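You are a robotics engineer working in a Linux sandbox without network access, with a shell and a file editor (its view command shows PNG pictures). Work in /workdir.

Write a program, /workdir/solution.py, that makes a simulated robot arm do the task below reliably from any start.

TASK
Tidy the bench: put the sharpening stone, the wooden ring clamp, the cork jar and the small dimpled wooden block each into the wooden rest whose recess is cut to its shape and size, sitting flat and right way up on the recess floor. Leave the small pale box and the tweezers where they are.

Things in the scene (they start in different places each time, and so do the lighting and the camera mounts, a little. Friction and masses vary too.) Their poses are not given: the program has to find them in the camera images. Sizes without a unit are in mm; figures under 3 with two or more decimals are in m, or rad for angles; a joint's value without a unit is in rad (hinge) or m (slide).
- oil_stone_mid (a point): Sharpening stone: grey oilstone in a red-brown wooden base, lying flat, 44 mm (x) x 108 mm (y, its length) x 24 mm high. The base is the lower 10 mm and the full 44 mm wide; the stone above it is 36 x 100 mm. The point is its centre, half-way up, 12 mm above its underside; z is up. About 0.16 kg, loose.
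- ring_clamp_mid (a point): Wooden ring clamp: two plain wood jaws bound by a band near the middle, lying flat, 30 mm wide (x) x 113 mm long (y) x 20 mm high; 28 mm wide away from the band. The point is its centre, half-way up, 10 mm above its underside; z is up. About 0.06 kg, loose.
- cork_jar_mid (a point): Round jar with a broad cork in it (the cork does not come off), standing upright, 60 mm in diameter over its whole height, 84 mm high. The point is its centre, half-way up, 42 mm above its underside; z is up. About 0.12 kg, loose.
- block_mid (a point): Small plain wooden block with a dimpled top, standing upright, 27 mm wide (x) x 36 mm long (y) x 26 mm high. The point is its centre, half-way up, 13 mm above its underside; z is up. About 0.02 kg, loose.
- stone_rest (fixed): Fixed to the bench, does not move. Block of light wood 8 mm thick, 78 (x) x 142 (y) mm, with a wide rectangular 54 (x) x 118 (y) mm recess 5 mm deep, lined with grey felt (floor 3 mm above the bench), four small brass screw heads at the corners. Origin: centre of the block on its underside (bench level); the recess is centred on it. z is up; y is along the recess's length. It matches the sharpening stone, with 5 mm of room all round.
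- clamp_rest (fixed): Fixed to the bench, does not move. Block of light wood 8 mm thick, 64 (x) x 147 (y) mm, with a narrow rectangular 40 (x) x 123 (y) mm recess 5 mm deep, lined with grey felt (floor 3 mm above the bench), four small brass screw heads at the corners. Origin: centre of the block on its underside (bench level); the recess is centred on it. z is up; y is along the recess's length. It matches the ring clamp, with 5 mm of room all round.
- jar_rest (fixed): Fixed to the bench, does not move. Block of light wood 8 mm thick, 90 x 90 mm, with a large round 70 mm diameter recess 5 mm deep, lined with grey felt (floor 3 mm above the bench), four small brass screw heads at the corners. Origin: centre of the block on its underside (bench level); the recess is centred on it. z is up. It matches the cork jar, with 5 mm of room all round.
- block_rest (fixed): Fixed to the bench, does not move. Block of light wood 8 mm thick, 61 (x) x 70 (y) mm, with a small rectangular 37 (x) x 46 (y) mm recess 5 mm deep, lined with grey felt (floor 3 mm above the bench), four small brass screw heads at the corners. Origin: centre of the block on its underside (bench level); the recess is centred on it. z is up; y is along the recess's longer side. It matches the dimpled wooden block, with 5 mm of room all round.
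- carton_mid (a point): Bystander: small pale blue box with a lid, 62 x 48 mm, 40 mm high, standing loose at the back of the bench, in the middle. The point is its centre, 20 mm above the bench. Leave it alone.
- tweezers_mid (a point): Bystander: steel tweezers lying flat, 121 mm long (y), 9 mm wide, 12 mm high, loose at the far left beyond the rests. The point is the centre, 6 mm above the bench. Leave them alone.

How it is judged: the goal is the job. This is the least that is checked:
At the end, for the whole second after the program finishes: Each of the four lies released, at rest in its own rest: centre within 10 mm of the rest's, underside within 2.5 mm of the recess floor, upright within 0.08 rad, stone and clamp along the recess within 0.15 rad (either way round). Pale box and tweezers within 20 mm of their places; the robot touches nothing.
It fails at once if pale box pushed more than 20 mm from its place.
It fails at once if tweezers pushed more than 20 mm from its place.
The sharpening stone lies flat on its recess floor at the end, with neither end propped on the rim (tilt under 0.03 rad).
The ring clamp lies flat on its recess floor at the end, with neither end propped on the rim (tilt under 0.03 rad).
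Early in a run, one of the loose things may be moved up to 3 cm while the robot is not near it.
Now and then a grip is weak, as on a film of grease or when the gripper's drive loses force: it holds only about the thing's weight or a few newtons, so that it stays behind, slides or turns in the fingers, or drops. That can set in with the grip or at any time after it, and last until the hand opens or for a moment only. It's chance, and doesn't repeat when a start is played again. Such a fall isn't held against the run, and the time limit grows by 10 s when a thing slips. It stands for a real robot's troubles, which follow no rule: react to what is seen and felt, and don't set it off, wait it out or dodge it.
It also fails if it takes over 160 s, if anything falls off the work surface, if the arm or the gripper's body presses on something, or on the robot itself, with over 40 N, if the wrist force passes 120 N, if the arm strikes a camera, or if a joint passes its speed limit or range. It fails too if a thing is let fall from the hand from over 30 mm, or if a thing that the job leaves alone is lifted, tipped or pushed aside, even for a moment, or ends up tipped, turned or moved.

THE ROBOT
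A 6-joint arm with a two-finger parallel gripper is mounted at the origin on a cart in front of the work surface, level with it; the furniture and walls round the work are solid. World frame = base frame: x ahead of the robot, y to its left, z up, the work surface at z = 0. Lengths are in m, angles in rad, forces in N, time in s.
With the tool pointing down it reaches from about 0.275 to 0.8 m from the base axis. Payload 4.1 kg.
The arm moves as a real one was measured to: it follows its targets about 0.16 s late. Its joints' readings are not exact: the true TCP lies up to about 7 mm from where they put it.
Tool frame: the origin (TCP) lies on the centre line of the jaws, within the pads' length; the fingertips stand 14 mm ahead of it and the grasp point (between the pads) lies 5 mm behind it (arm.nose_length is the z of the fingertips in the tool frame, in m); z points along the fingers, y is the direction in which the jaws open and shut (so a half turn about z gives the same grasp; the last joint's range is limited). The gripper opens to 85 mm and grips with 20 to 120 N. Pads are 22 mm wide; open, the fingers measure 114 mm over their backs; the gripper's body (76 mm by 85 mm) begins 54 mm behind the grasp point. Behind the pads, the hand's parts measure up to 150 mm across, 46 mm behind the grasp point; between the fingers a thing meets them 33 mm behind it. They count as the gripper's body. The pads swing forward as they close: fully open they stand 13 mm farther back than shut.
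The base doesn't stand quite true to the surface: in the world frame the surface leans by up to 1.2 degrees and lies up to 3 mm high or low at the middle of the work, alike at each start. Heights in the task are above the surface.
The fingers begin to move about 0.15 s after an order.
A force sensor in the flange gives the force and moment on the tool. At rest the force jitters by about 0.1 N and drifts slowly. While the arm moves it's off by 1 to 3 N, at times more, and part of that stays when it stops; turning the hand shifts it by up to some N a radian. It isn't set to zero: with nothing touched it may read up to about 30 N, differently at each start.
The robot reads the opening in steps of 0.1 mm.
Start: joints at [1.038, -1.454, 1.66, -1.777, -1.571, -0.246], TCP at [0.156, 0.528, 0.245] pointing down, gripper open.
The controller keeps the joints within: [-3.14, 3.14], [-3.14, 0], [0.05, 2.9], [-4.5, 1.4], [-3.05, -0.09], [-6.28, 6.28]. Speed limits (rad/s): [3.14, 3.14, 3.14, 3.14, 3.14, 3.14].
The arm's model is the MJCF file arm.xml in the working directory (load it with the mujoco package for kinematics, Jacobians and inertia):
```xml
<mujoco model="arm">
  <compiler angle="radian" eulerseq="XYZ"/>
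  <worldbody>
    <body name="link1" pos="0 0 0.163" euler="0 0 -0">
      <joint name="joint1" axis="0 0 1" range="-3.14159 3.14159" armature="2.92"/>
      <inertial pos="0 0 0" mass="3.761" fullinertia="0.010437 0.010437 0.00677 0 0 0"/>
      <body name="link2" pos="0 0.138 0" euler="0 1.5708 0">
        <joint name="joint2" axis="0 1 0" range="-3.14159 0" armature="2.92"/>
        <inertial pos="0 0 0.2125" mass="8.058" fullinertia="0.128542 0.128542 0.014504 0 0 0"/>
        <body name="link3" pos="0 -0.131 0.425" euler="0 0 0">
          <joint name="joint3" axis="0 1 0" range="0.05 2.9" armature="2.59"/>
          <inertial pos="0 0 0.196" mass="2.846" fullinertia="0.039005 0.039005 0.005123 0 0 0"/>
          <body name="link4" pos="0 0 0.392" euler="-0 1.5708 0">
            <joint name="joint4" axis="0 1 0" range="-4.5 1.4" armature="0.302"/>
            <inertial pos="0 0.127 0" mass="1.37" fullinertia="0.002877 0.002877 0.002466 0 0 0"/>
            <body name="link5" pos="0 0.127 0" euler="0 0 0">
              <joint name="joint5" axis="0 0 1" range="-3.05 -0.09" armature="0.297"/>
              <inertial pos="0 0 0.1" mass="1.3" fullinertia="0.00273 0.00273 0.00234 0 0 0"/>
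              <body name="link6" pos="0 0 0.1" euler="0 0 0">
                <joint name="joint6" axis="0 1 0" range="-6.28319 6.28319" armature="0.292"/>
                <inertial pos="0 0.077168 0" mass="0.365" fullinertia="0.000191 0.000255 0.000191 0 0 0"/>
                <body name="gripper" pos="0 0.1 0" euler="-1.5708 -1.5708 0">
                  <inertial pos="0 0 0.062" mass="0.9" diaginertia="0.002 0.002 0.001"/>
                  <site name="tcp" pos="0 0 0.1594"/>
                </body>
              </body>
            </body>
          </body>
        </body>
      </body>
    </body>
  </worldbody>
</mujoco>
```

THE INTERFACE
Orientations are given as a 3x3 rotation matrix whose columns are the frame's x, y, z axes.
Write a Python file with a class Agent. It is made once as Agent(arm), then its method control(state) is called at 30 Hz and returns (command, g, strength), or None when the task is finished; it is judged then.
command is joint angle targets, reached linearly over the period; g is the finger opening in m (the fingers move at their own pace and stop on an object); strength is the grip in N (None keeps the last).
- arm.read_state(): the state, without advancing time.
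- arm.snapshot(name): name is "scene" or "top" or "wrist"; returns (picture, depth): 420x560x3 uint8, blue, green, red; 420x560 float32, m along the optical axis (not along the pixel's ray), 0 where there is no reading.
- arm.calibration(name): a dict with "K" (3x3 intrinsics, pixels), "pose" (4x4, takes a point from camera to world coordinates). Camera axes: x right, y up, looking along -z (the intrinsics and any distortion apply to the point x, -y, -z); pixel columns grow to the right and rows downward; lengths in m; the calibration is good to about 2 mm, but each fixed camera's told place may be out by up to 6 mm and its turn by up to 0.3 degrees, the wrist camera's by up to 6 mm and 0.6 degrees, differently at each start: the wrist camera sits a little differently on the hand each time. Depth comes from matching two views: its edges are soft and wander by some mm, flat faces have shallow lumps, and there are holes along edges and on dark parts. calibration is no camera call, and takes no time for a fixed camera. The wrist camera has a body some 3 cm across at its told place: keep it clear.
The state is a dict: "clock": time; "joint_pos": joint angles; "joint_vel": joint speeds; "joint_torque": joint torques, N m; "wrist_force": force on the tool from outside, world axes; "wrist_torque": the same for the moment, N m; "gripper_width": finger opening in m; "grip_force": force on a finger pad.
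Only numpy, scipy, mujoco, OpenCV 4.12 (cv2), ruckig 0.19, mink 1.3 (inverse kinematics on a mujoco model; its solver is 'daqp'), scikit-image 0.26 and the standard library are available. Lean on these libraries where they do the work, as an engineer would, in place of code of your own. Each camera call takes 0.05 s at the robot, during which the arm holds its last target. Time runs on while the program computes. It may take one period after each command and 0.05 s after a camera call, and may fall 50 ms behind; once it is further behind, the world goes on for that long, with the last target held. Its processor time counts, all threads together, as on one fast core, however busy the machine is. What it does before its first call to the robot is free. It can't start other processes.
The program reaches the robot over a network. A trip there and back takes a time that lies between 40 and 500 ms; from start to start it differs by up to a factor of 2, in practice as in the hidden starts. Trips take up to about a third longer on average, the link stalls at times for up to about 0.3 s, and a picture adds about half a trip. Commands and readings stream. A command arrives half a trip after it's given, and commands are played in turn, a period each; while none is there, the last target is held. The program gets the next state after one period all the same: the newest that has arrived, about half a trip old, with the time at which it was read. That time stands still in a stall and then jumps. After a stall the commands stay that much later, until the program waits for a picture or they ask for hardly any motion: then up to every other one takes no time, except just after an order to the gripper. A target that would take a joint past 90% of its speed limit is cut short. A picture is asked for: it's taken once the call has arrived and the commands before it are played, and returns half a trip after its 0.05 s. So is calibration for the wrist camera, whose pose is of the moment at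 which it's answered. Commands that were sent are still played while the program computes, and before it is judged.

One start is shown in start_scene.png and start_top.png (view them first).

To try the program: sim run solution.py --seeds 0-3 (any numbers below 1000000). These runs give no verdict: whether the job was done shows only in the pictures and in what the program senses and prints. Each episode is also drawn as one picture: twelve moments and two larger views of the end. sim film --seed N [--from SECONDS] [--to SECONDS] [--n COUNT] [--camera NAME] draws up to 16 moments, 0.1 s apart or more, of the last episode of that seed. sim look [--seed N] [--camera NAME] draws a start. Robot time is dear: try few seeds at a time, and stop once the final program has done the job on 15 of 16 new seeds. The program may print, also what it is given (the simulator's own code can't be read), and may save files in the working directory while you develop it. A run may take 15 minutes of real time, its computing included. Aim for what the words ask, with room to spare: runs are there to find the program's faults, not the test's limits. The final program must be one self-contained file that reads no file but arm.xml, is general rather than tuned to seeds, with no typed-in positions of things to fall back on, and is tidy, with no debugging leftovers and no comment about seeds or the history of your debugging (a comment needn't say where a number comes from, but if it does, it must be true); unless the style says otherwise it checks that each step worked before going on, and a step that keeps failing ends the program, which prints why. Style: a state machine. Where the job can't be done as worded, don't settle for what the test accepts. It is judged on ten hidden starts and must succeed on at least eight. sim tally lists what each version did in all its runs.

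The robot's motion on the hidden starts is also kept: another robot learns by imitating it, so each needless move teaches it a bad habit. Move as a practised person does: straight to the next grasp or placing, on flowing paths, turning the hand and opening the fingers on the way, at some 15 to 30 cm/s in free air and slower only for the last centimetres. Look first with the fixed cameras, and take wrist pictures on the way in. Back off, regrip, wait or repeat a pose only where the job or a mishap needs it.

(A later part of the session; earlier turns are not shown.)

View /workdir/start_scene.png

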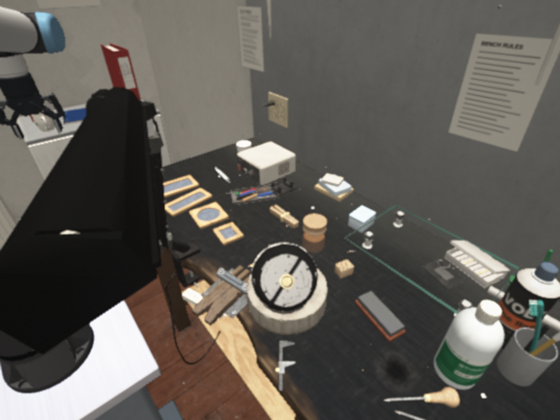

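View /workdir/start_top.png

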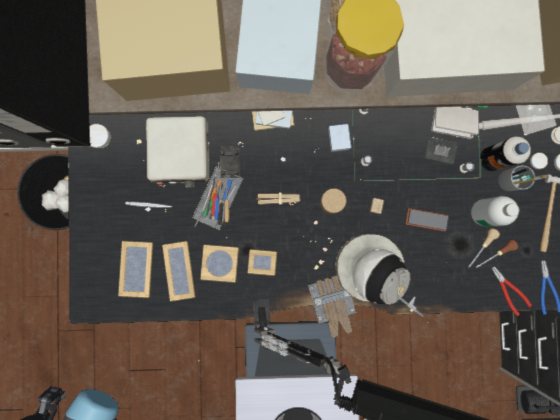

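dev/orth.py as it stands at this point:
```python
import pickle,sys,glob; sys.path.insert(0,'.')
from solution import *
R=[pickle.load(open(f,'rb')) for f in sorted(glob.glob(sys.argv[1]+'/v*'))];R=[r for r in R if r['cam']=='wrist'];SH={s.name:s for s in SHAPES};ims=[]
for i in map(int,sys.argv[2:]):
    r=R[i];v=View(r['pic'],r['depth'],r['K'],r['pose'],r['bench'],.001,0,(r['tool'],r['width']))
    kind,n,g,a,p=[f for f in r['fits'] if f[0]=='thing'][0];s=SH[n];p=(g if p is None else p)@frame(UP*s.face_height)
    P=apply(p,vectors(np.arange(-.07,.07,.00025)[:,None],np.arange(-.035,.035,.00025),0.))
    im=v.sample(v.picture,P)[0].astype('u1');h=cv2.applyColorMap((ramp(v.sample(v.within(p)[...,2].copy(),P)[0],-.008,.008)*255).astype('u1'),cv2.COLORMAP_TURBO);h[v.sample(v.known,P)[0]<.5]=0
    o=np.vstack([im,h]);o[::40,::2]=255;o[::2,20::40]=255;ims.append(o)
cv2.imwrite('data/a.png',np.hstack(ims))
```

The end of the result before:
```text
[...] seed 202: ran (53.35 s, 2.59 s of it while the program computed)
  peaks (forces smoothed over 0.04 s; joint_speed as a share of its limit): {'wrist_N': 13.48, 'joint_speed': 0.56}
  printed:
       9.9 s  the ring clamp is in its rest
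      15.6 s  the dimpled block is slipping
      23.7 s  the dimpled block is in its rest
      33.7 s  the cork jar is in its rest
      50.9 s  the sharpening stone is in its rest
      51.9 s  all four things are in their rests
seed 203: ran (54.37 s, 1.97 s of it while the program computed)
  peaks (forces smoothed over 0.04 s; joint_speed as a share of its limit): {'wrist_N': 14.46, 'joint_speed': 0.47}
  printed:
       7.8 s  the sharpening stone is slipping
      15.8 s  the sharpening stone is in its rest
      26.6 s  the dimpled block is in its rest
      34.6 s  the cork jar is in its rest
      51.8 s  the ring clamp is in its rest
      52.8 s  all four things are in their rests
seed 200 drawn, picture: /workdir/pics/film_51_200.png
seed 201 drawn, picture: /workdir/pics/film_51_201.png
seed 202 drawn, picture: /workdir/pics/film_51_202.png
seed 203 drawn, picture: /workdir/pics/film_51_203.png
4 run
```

```bash
cd /workdir && cat > dev/ends.py <<'E'
import sys,glob,cv2,numpy as np,re
ims=[]
for s in sys.argv[1:]:
    f=max(glob.glob(f'pics/film_*_{s}.png'),key=lambda f:int(f.split('_')[1]));im=cv2.imread(f)[675:]
    t=cv2.resize(im[110:360,680:1010],None,fx=1.8,fy=1.8,interpolation=cv2.INTER_CUBIC);w=cv2.resize(im[:,:600],(400,300));w=np.vstack([w,np.zeros((150,400,3),'u1')])
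    o=np.hstack([t,w]);cv2.putText(o,s,(620,400),0,1.5,(0,255,0),2);ims.append(o)
ims+=[ims[0]*0]*(len(ims)%2)
cv2.imwrite('data/a.png',np.vstack([np.hstack(ims[i:i+2]) for i in range(0,len(ims),2)]))
E
python dev/ends.py 200 201 202 203
```

View /workdir/data/a.png

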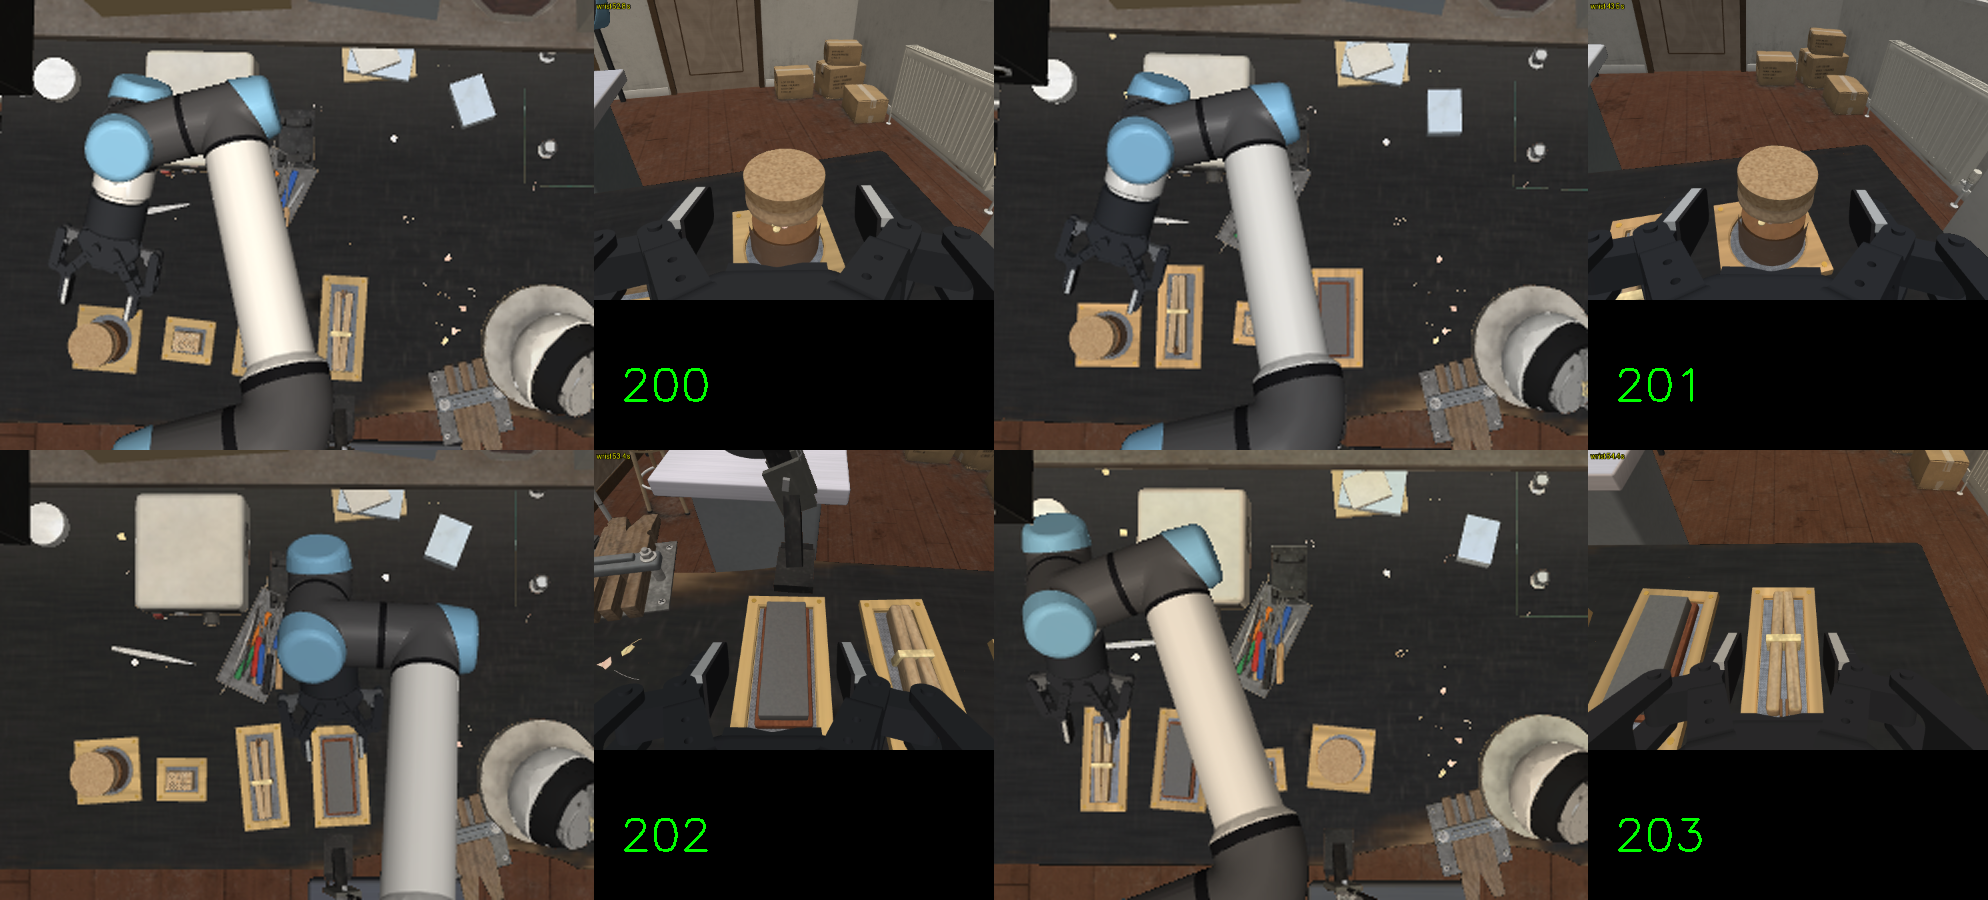

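```bash
cd /workdir && sim run solution.py --seeds 204-209 | grep -v -e 'is in its rest' -e printed -e drawn; python dev/ends.py 204 205 206 207 208 209
```

View /workdir/data/a.png

```text
seed 204: ran (50.82 s, 1.97 s of it while the program computed)
  peaks (forces smoothed over 0.04 s; joint_speed as a share of its limit): {'wrist_N': 15.75, 'joint_speed': 0.57}
      49.3 s  all four things are in their rests
seed 205: ran (48.48 s, 1.99 s of it while the program computed)
  peaks (forces smoothed over 0.04 s; joint_speed as a share of its limit): {'wrist_N': 10.23, 'joint_speed': 0.52}
      46.9 s  all four things are in their rests
seed 206: ran (50.28 s, 2.14 s of it while the program computed)
  peaks (forces smoothed over 0.04 s; joint_speed as a share of its limit): {'wrist_N': 13.37, 'joint_speed': 0.58}
      48.7 s  all four things are in their rests
seed 207: ran (49.18 s, 1.62 s of it while the program computed)
  peaks (forces smoothed over 0.04 s; joint_speed as a share of its limit): {'wrist_N': 12.52, 'joint_speed': 0.59}
      47.7 s  all four things are in their rests
seed 208: ran (49.33 s, 1.39 s of it while the program computed)
  peaks (forces smoothed over 0.04 s; joint_speed as a share of its limit): {'wrist_N': 13.39, 'joint_speed': 0.48}
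      47.8 s  all four things are in their rests
seed 209: ran (55.3 s, 1.49 s of it while the program computed)
  peaks (forces smoothed over 0.04 s; joint_speed as a share of its limit): {'wrist_N': 14.46, 'joint_speed': 0.56}
      29.4 s  the cork jar is slipping
      53.7 s  all four things are in their rests
6 run
```

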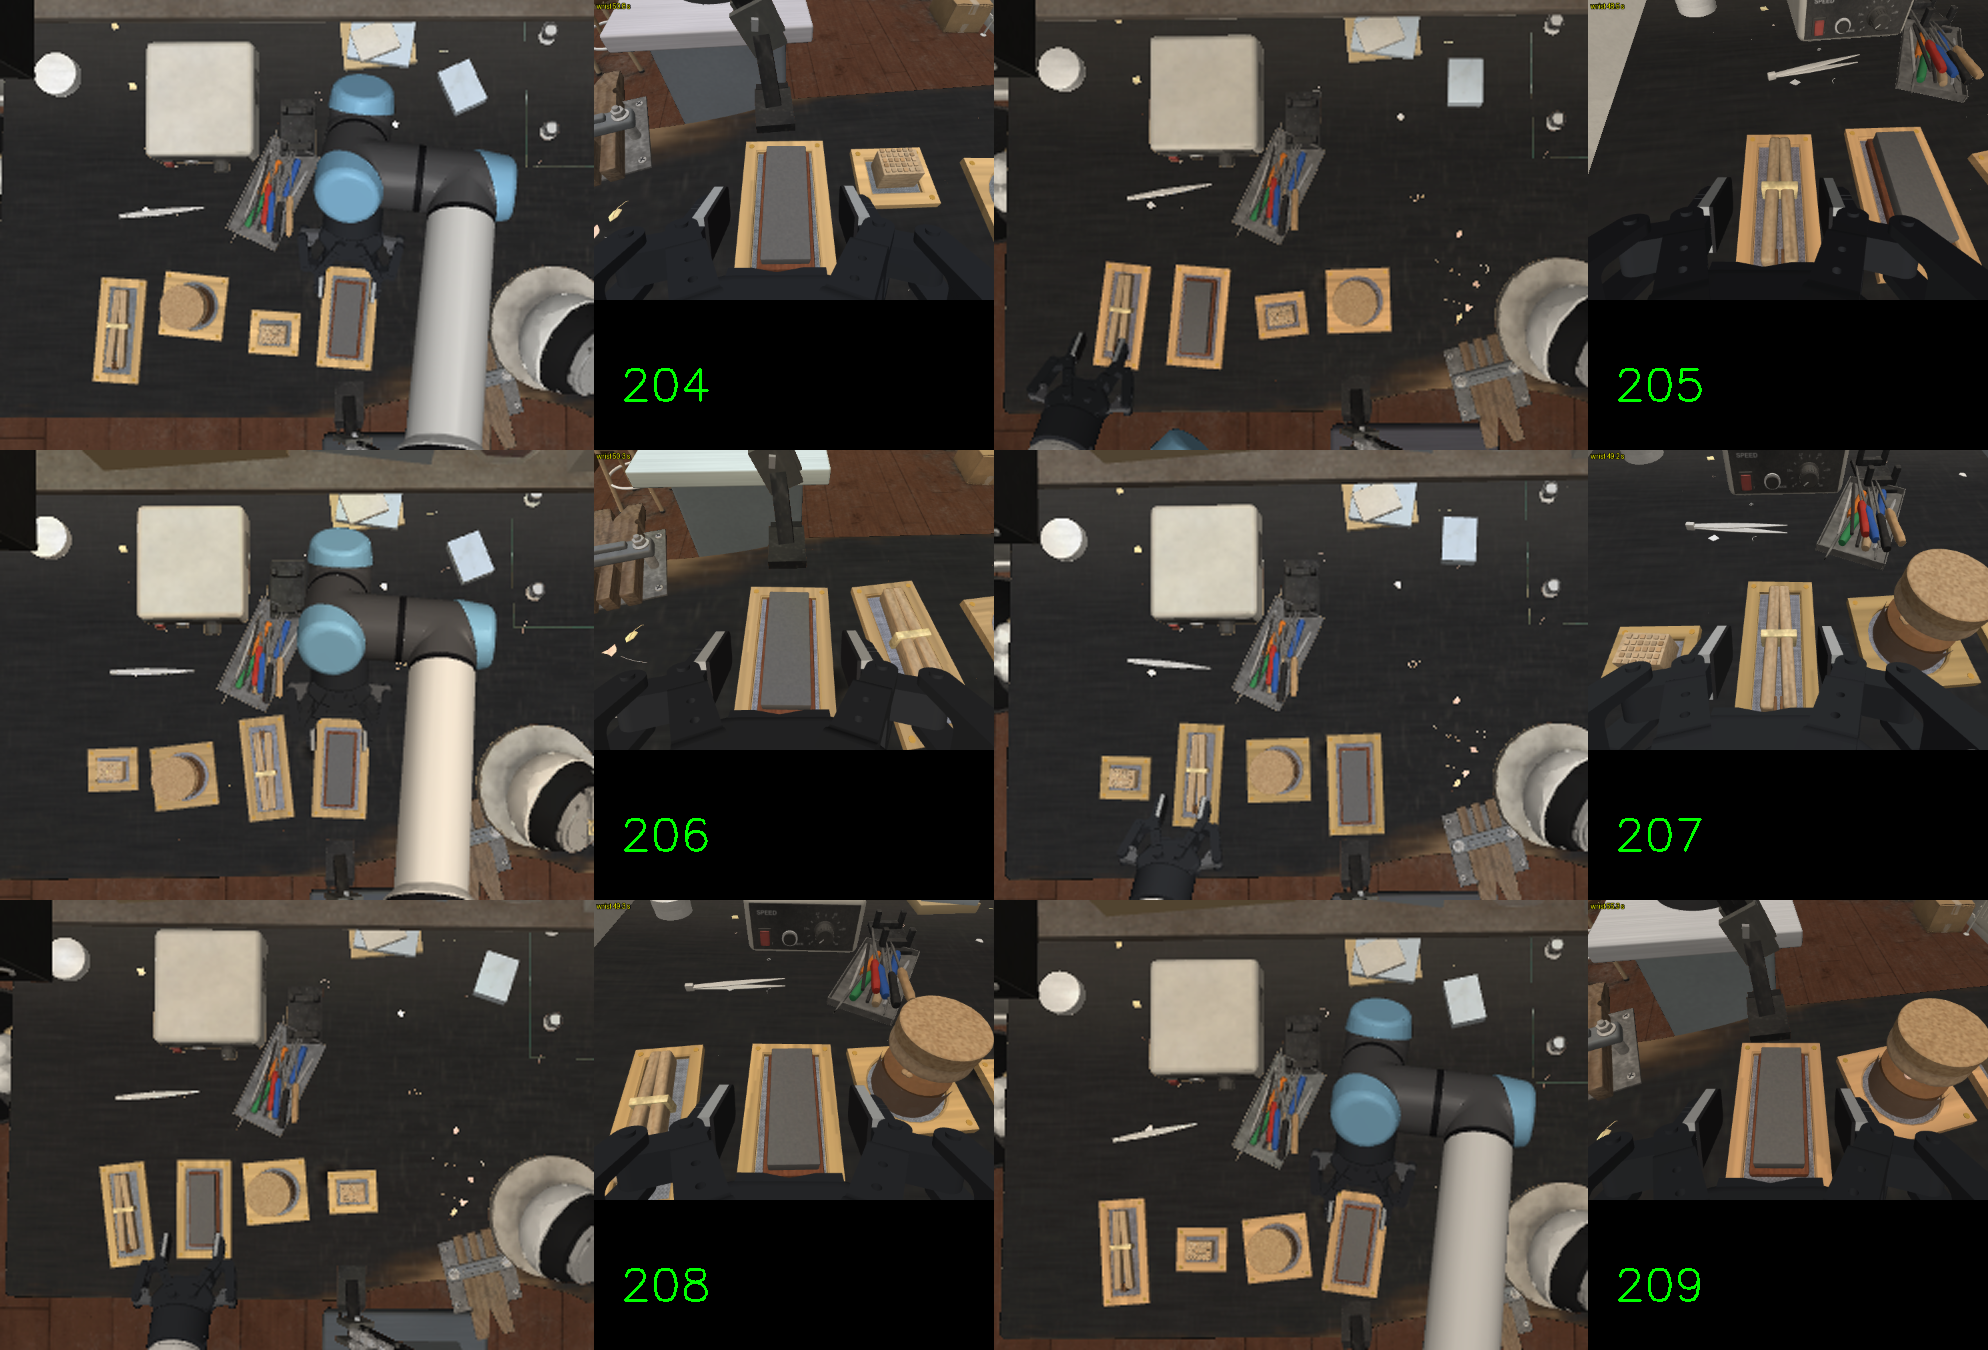

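```bash
cd /workdir && sim run solution.py --seeds 210-215 | grep -v -e 'is in its rest' -e printed -e drawn; python dev/ends.py 210 211 212 213 214 215; sim tally | cut -c1-260
```

View /workdir/data/a.png

```text
seed 210: ran (47.58 s, 1.88 s of it while the program computed)
  peaks (forces smoothed over 0.04 s; joint_speed as a share of its limit): {'wrist_N': 12.67, 'joint_speed': 0.49}
      46.1 s  all four things are in their rests
seed 211: ran (52.68 s, 1.93 s of it while the program computed)
  peaks (forces smoothed over 0.04 s; joint_speed as a share of its limit): {'wrist_N': 10.23, 'joint_speed': 0.59}
       6.7 s  the sharpening stone is slipping
       6.8 s  the sharpening stone slipped out of the fingers
      51.2 s  all four things are in their rests
seed 212: ran (49.15 s, 2.58 s of it while the program computed)
  peaks (forces smoothed over 0.04 s; joint_speed as a share of its limit): {'wrist_N': 12.0, 'joint_speed': 0.55}
      47.6 s  all four things are in their rests
seed 213: ran (57.68 s, 2.34 s of it while the program computed)
  peaks (forces smoothed over 0.04 s; joint_speed as a share of its limit): {'wrist_N': 13.45, 'joint_speed': 0.58}
      20.4 s  the dimpled block is slipping
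      56.1 s  all four things are in their rests
seed 214: ran (54.72 s, 1.7 s of it while the program computed)
  peaks (forces smoothed over 0.04 s; joint_speed as a share of its limit): {'wrist_N': 18.87, 'joint_speed': 0.57}
      53.1 s  all four things are in their rests
seed 215: ran (47.54 s, 1.14 s of it while the program computed)
  peaks (forces smoothed over 0.04 s; joint_speed as a share of its limit): {'wrist_N': 14.98, 'joint_speed': 0.46}
      46.0 s  all four things are in their rests
6 run
versions 1-11: 16 runs
version 12, dev/traced.py: 4 runs, on seeds 0-3; peak wrist force 1 N, highest fall 0 mm, largest shift of a thing to be left alone 0 mm
version 13, dev/traced.py: 2 runs, on seeds 2-3; peak wrist force 42 N, highest fall 0 mm, largest shift of a thing to be left alone 0 mm
version 14, dev/traced.py: 2 runs, on seeds 0-1; peak wrist force 35 N, highest fall 0 mm, largest shift of a thing to be left alone 0 mm
version 15, dev/traced.py: 4 runs, on seeds 100-103; peak wrist force 115 N, highest fall 2 mm, largest shift of a thing to be left alone 0 mm
version 16, dev/traced.py: 5 runs, on seeds 102-106; peak wrist force 14 N, highest fall 0 mm, largest shift of a thing to be left alone 0 mm
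version 17, dev/traced.py: 2 runs, on seeds 104,106; peak wrist force 8 N, highest fall 1 mm, largest shift of a thing to be left alone 0 mm
version 18, dev/traced.py: 5 runs, on seeds 104,107-110; peak wrist force 32 N, highest fall 0 mm, largest shift of a thing to be left alone 0 mm
version 19, dev/traced.py: 1 runs, on seeds 104; peak wrist force 44 N, highest fall 0 mm, largest shift of a thing to be left alone 0 mm
version 20, dev/traced.py: 1 runs, on seeds 104; peak wrist force 8 N, highest fall 1 mm, largest shift of a thing to be left alone 0 mm
version 21, dev/traced.py: 4 runs, on seeds 104,106,111-112; peak wrist force 16 N, highest fall 1 mm, largest shift of a thing to be left alone 0 mm
version 22, dev/traced.py: 1 runs, on seeds 111; peak wrist force 12 N, highest fall 0 mm, largest shift of a thing to be left alone 0 mm
version 23, solution.py as it stands: 16 runs, on seeds 200-215; peak wrist force 19 N, highest fall 0 mm, largest shift of a thing to be left alone 0 mm
```

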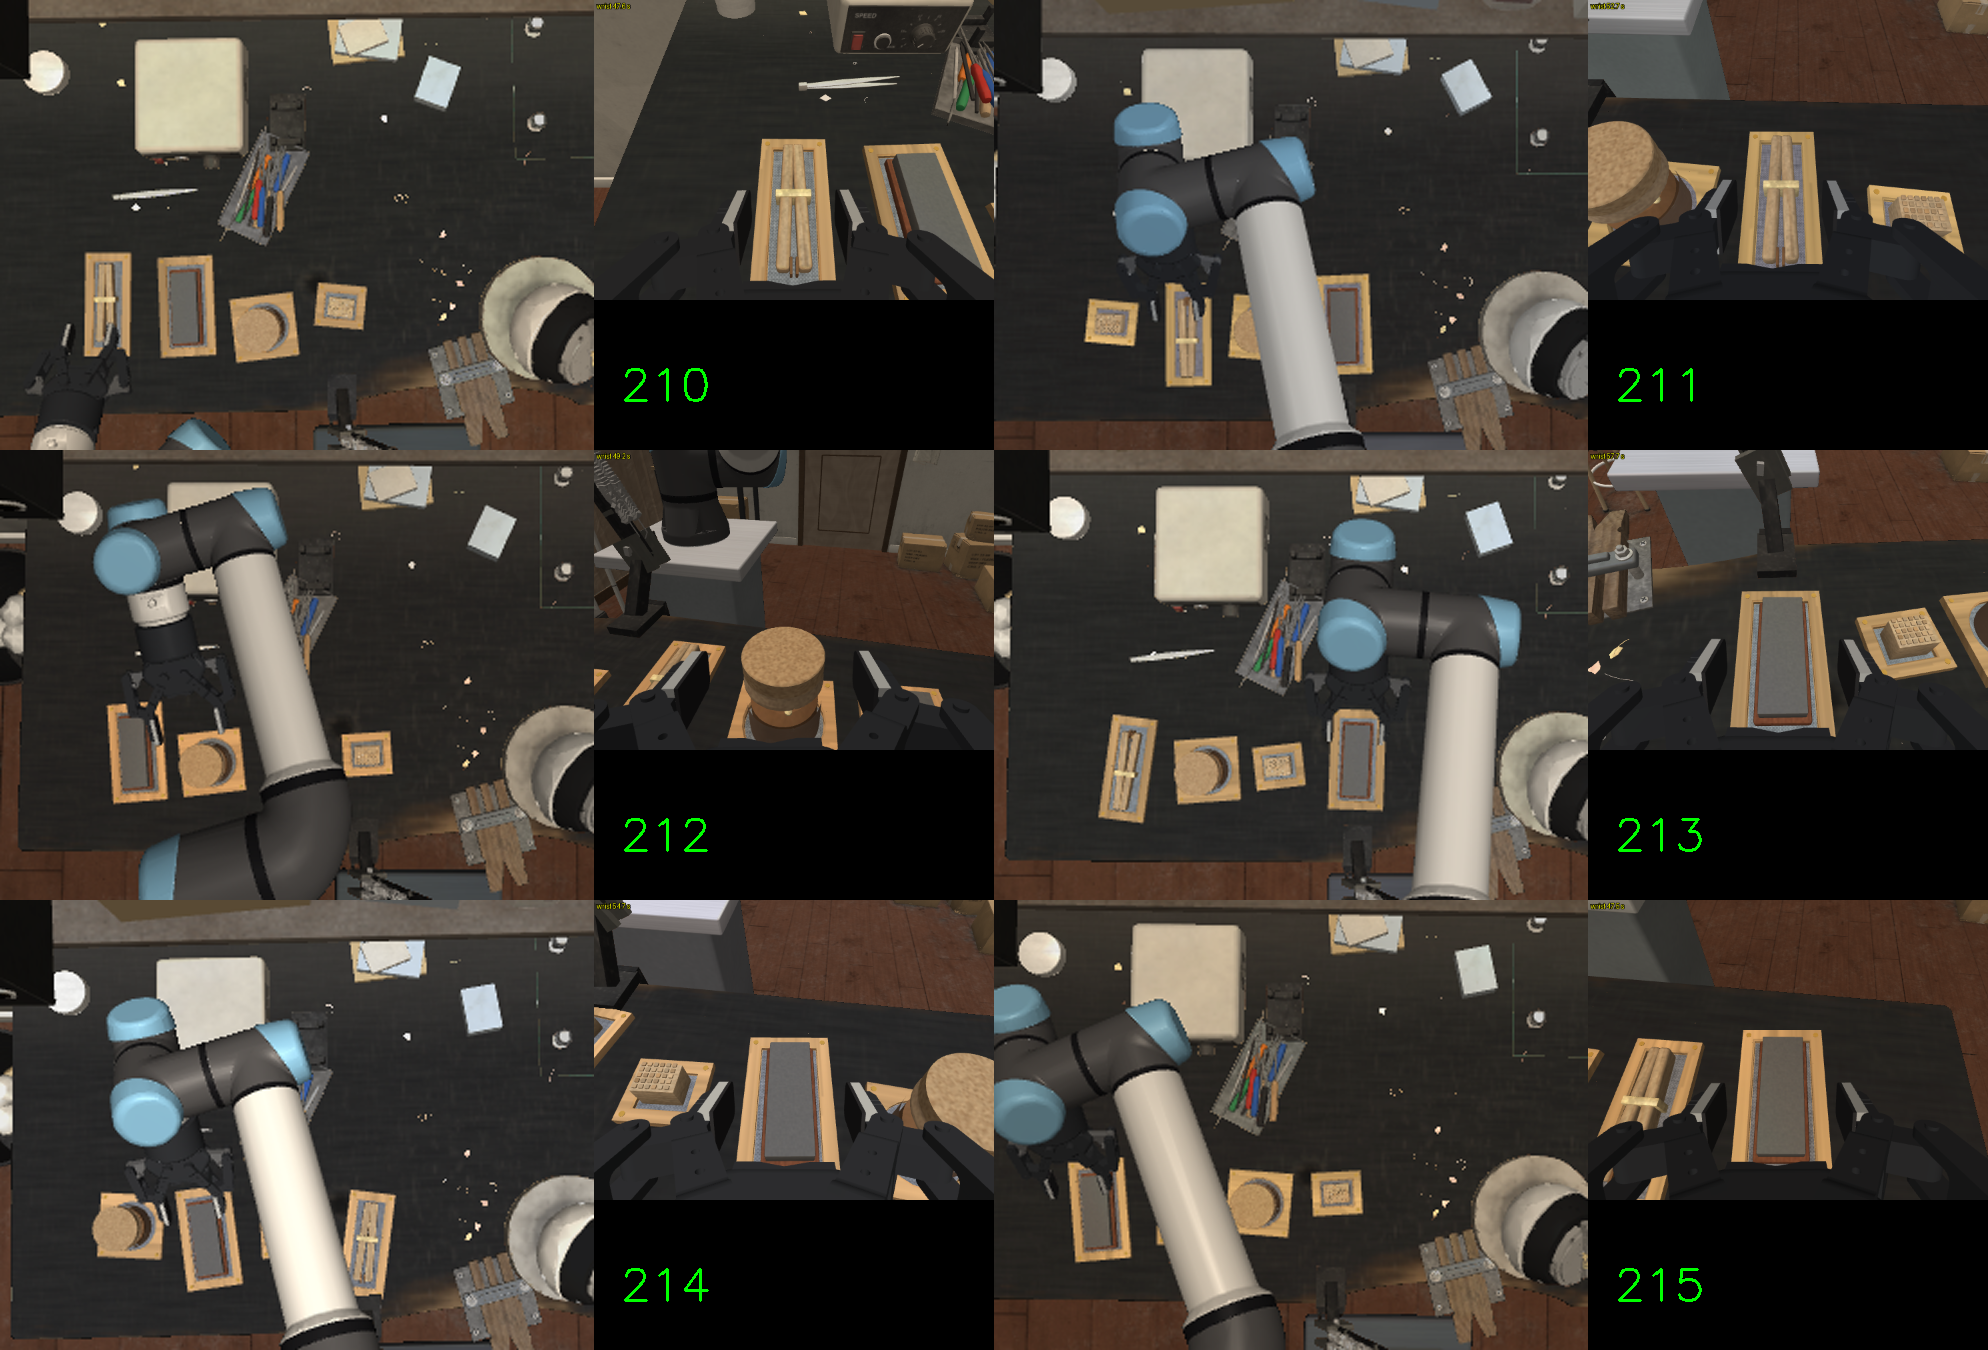

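```bash
cd /workdir && grep -n -i -E 'seed|debug|todo|pickle|open\(|imwrite' solution.py; grep -n -E 'print\(|from_xml' solution.py; sim tally | tail -1
```

```text
524:        model = mujoco.MjModel.from_xml_path("arm.xml")
1468:        print(f"{self.reading['clock']:6.1f} s  {message}")
version 23, solution.py as it stands: 16 runs, on seeds 200-215; peak wrist force 19 N, highest fall 0 mm, largest shift of a thing to be left alone 0 mm
```

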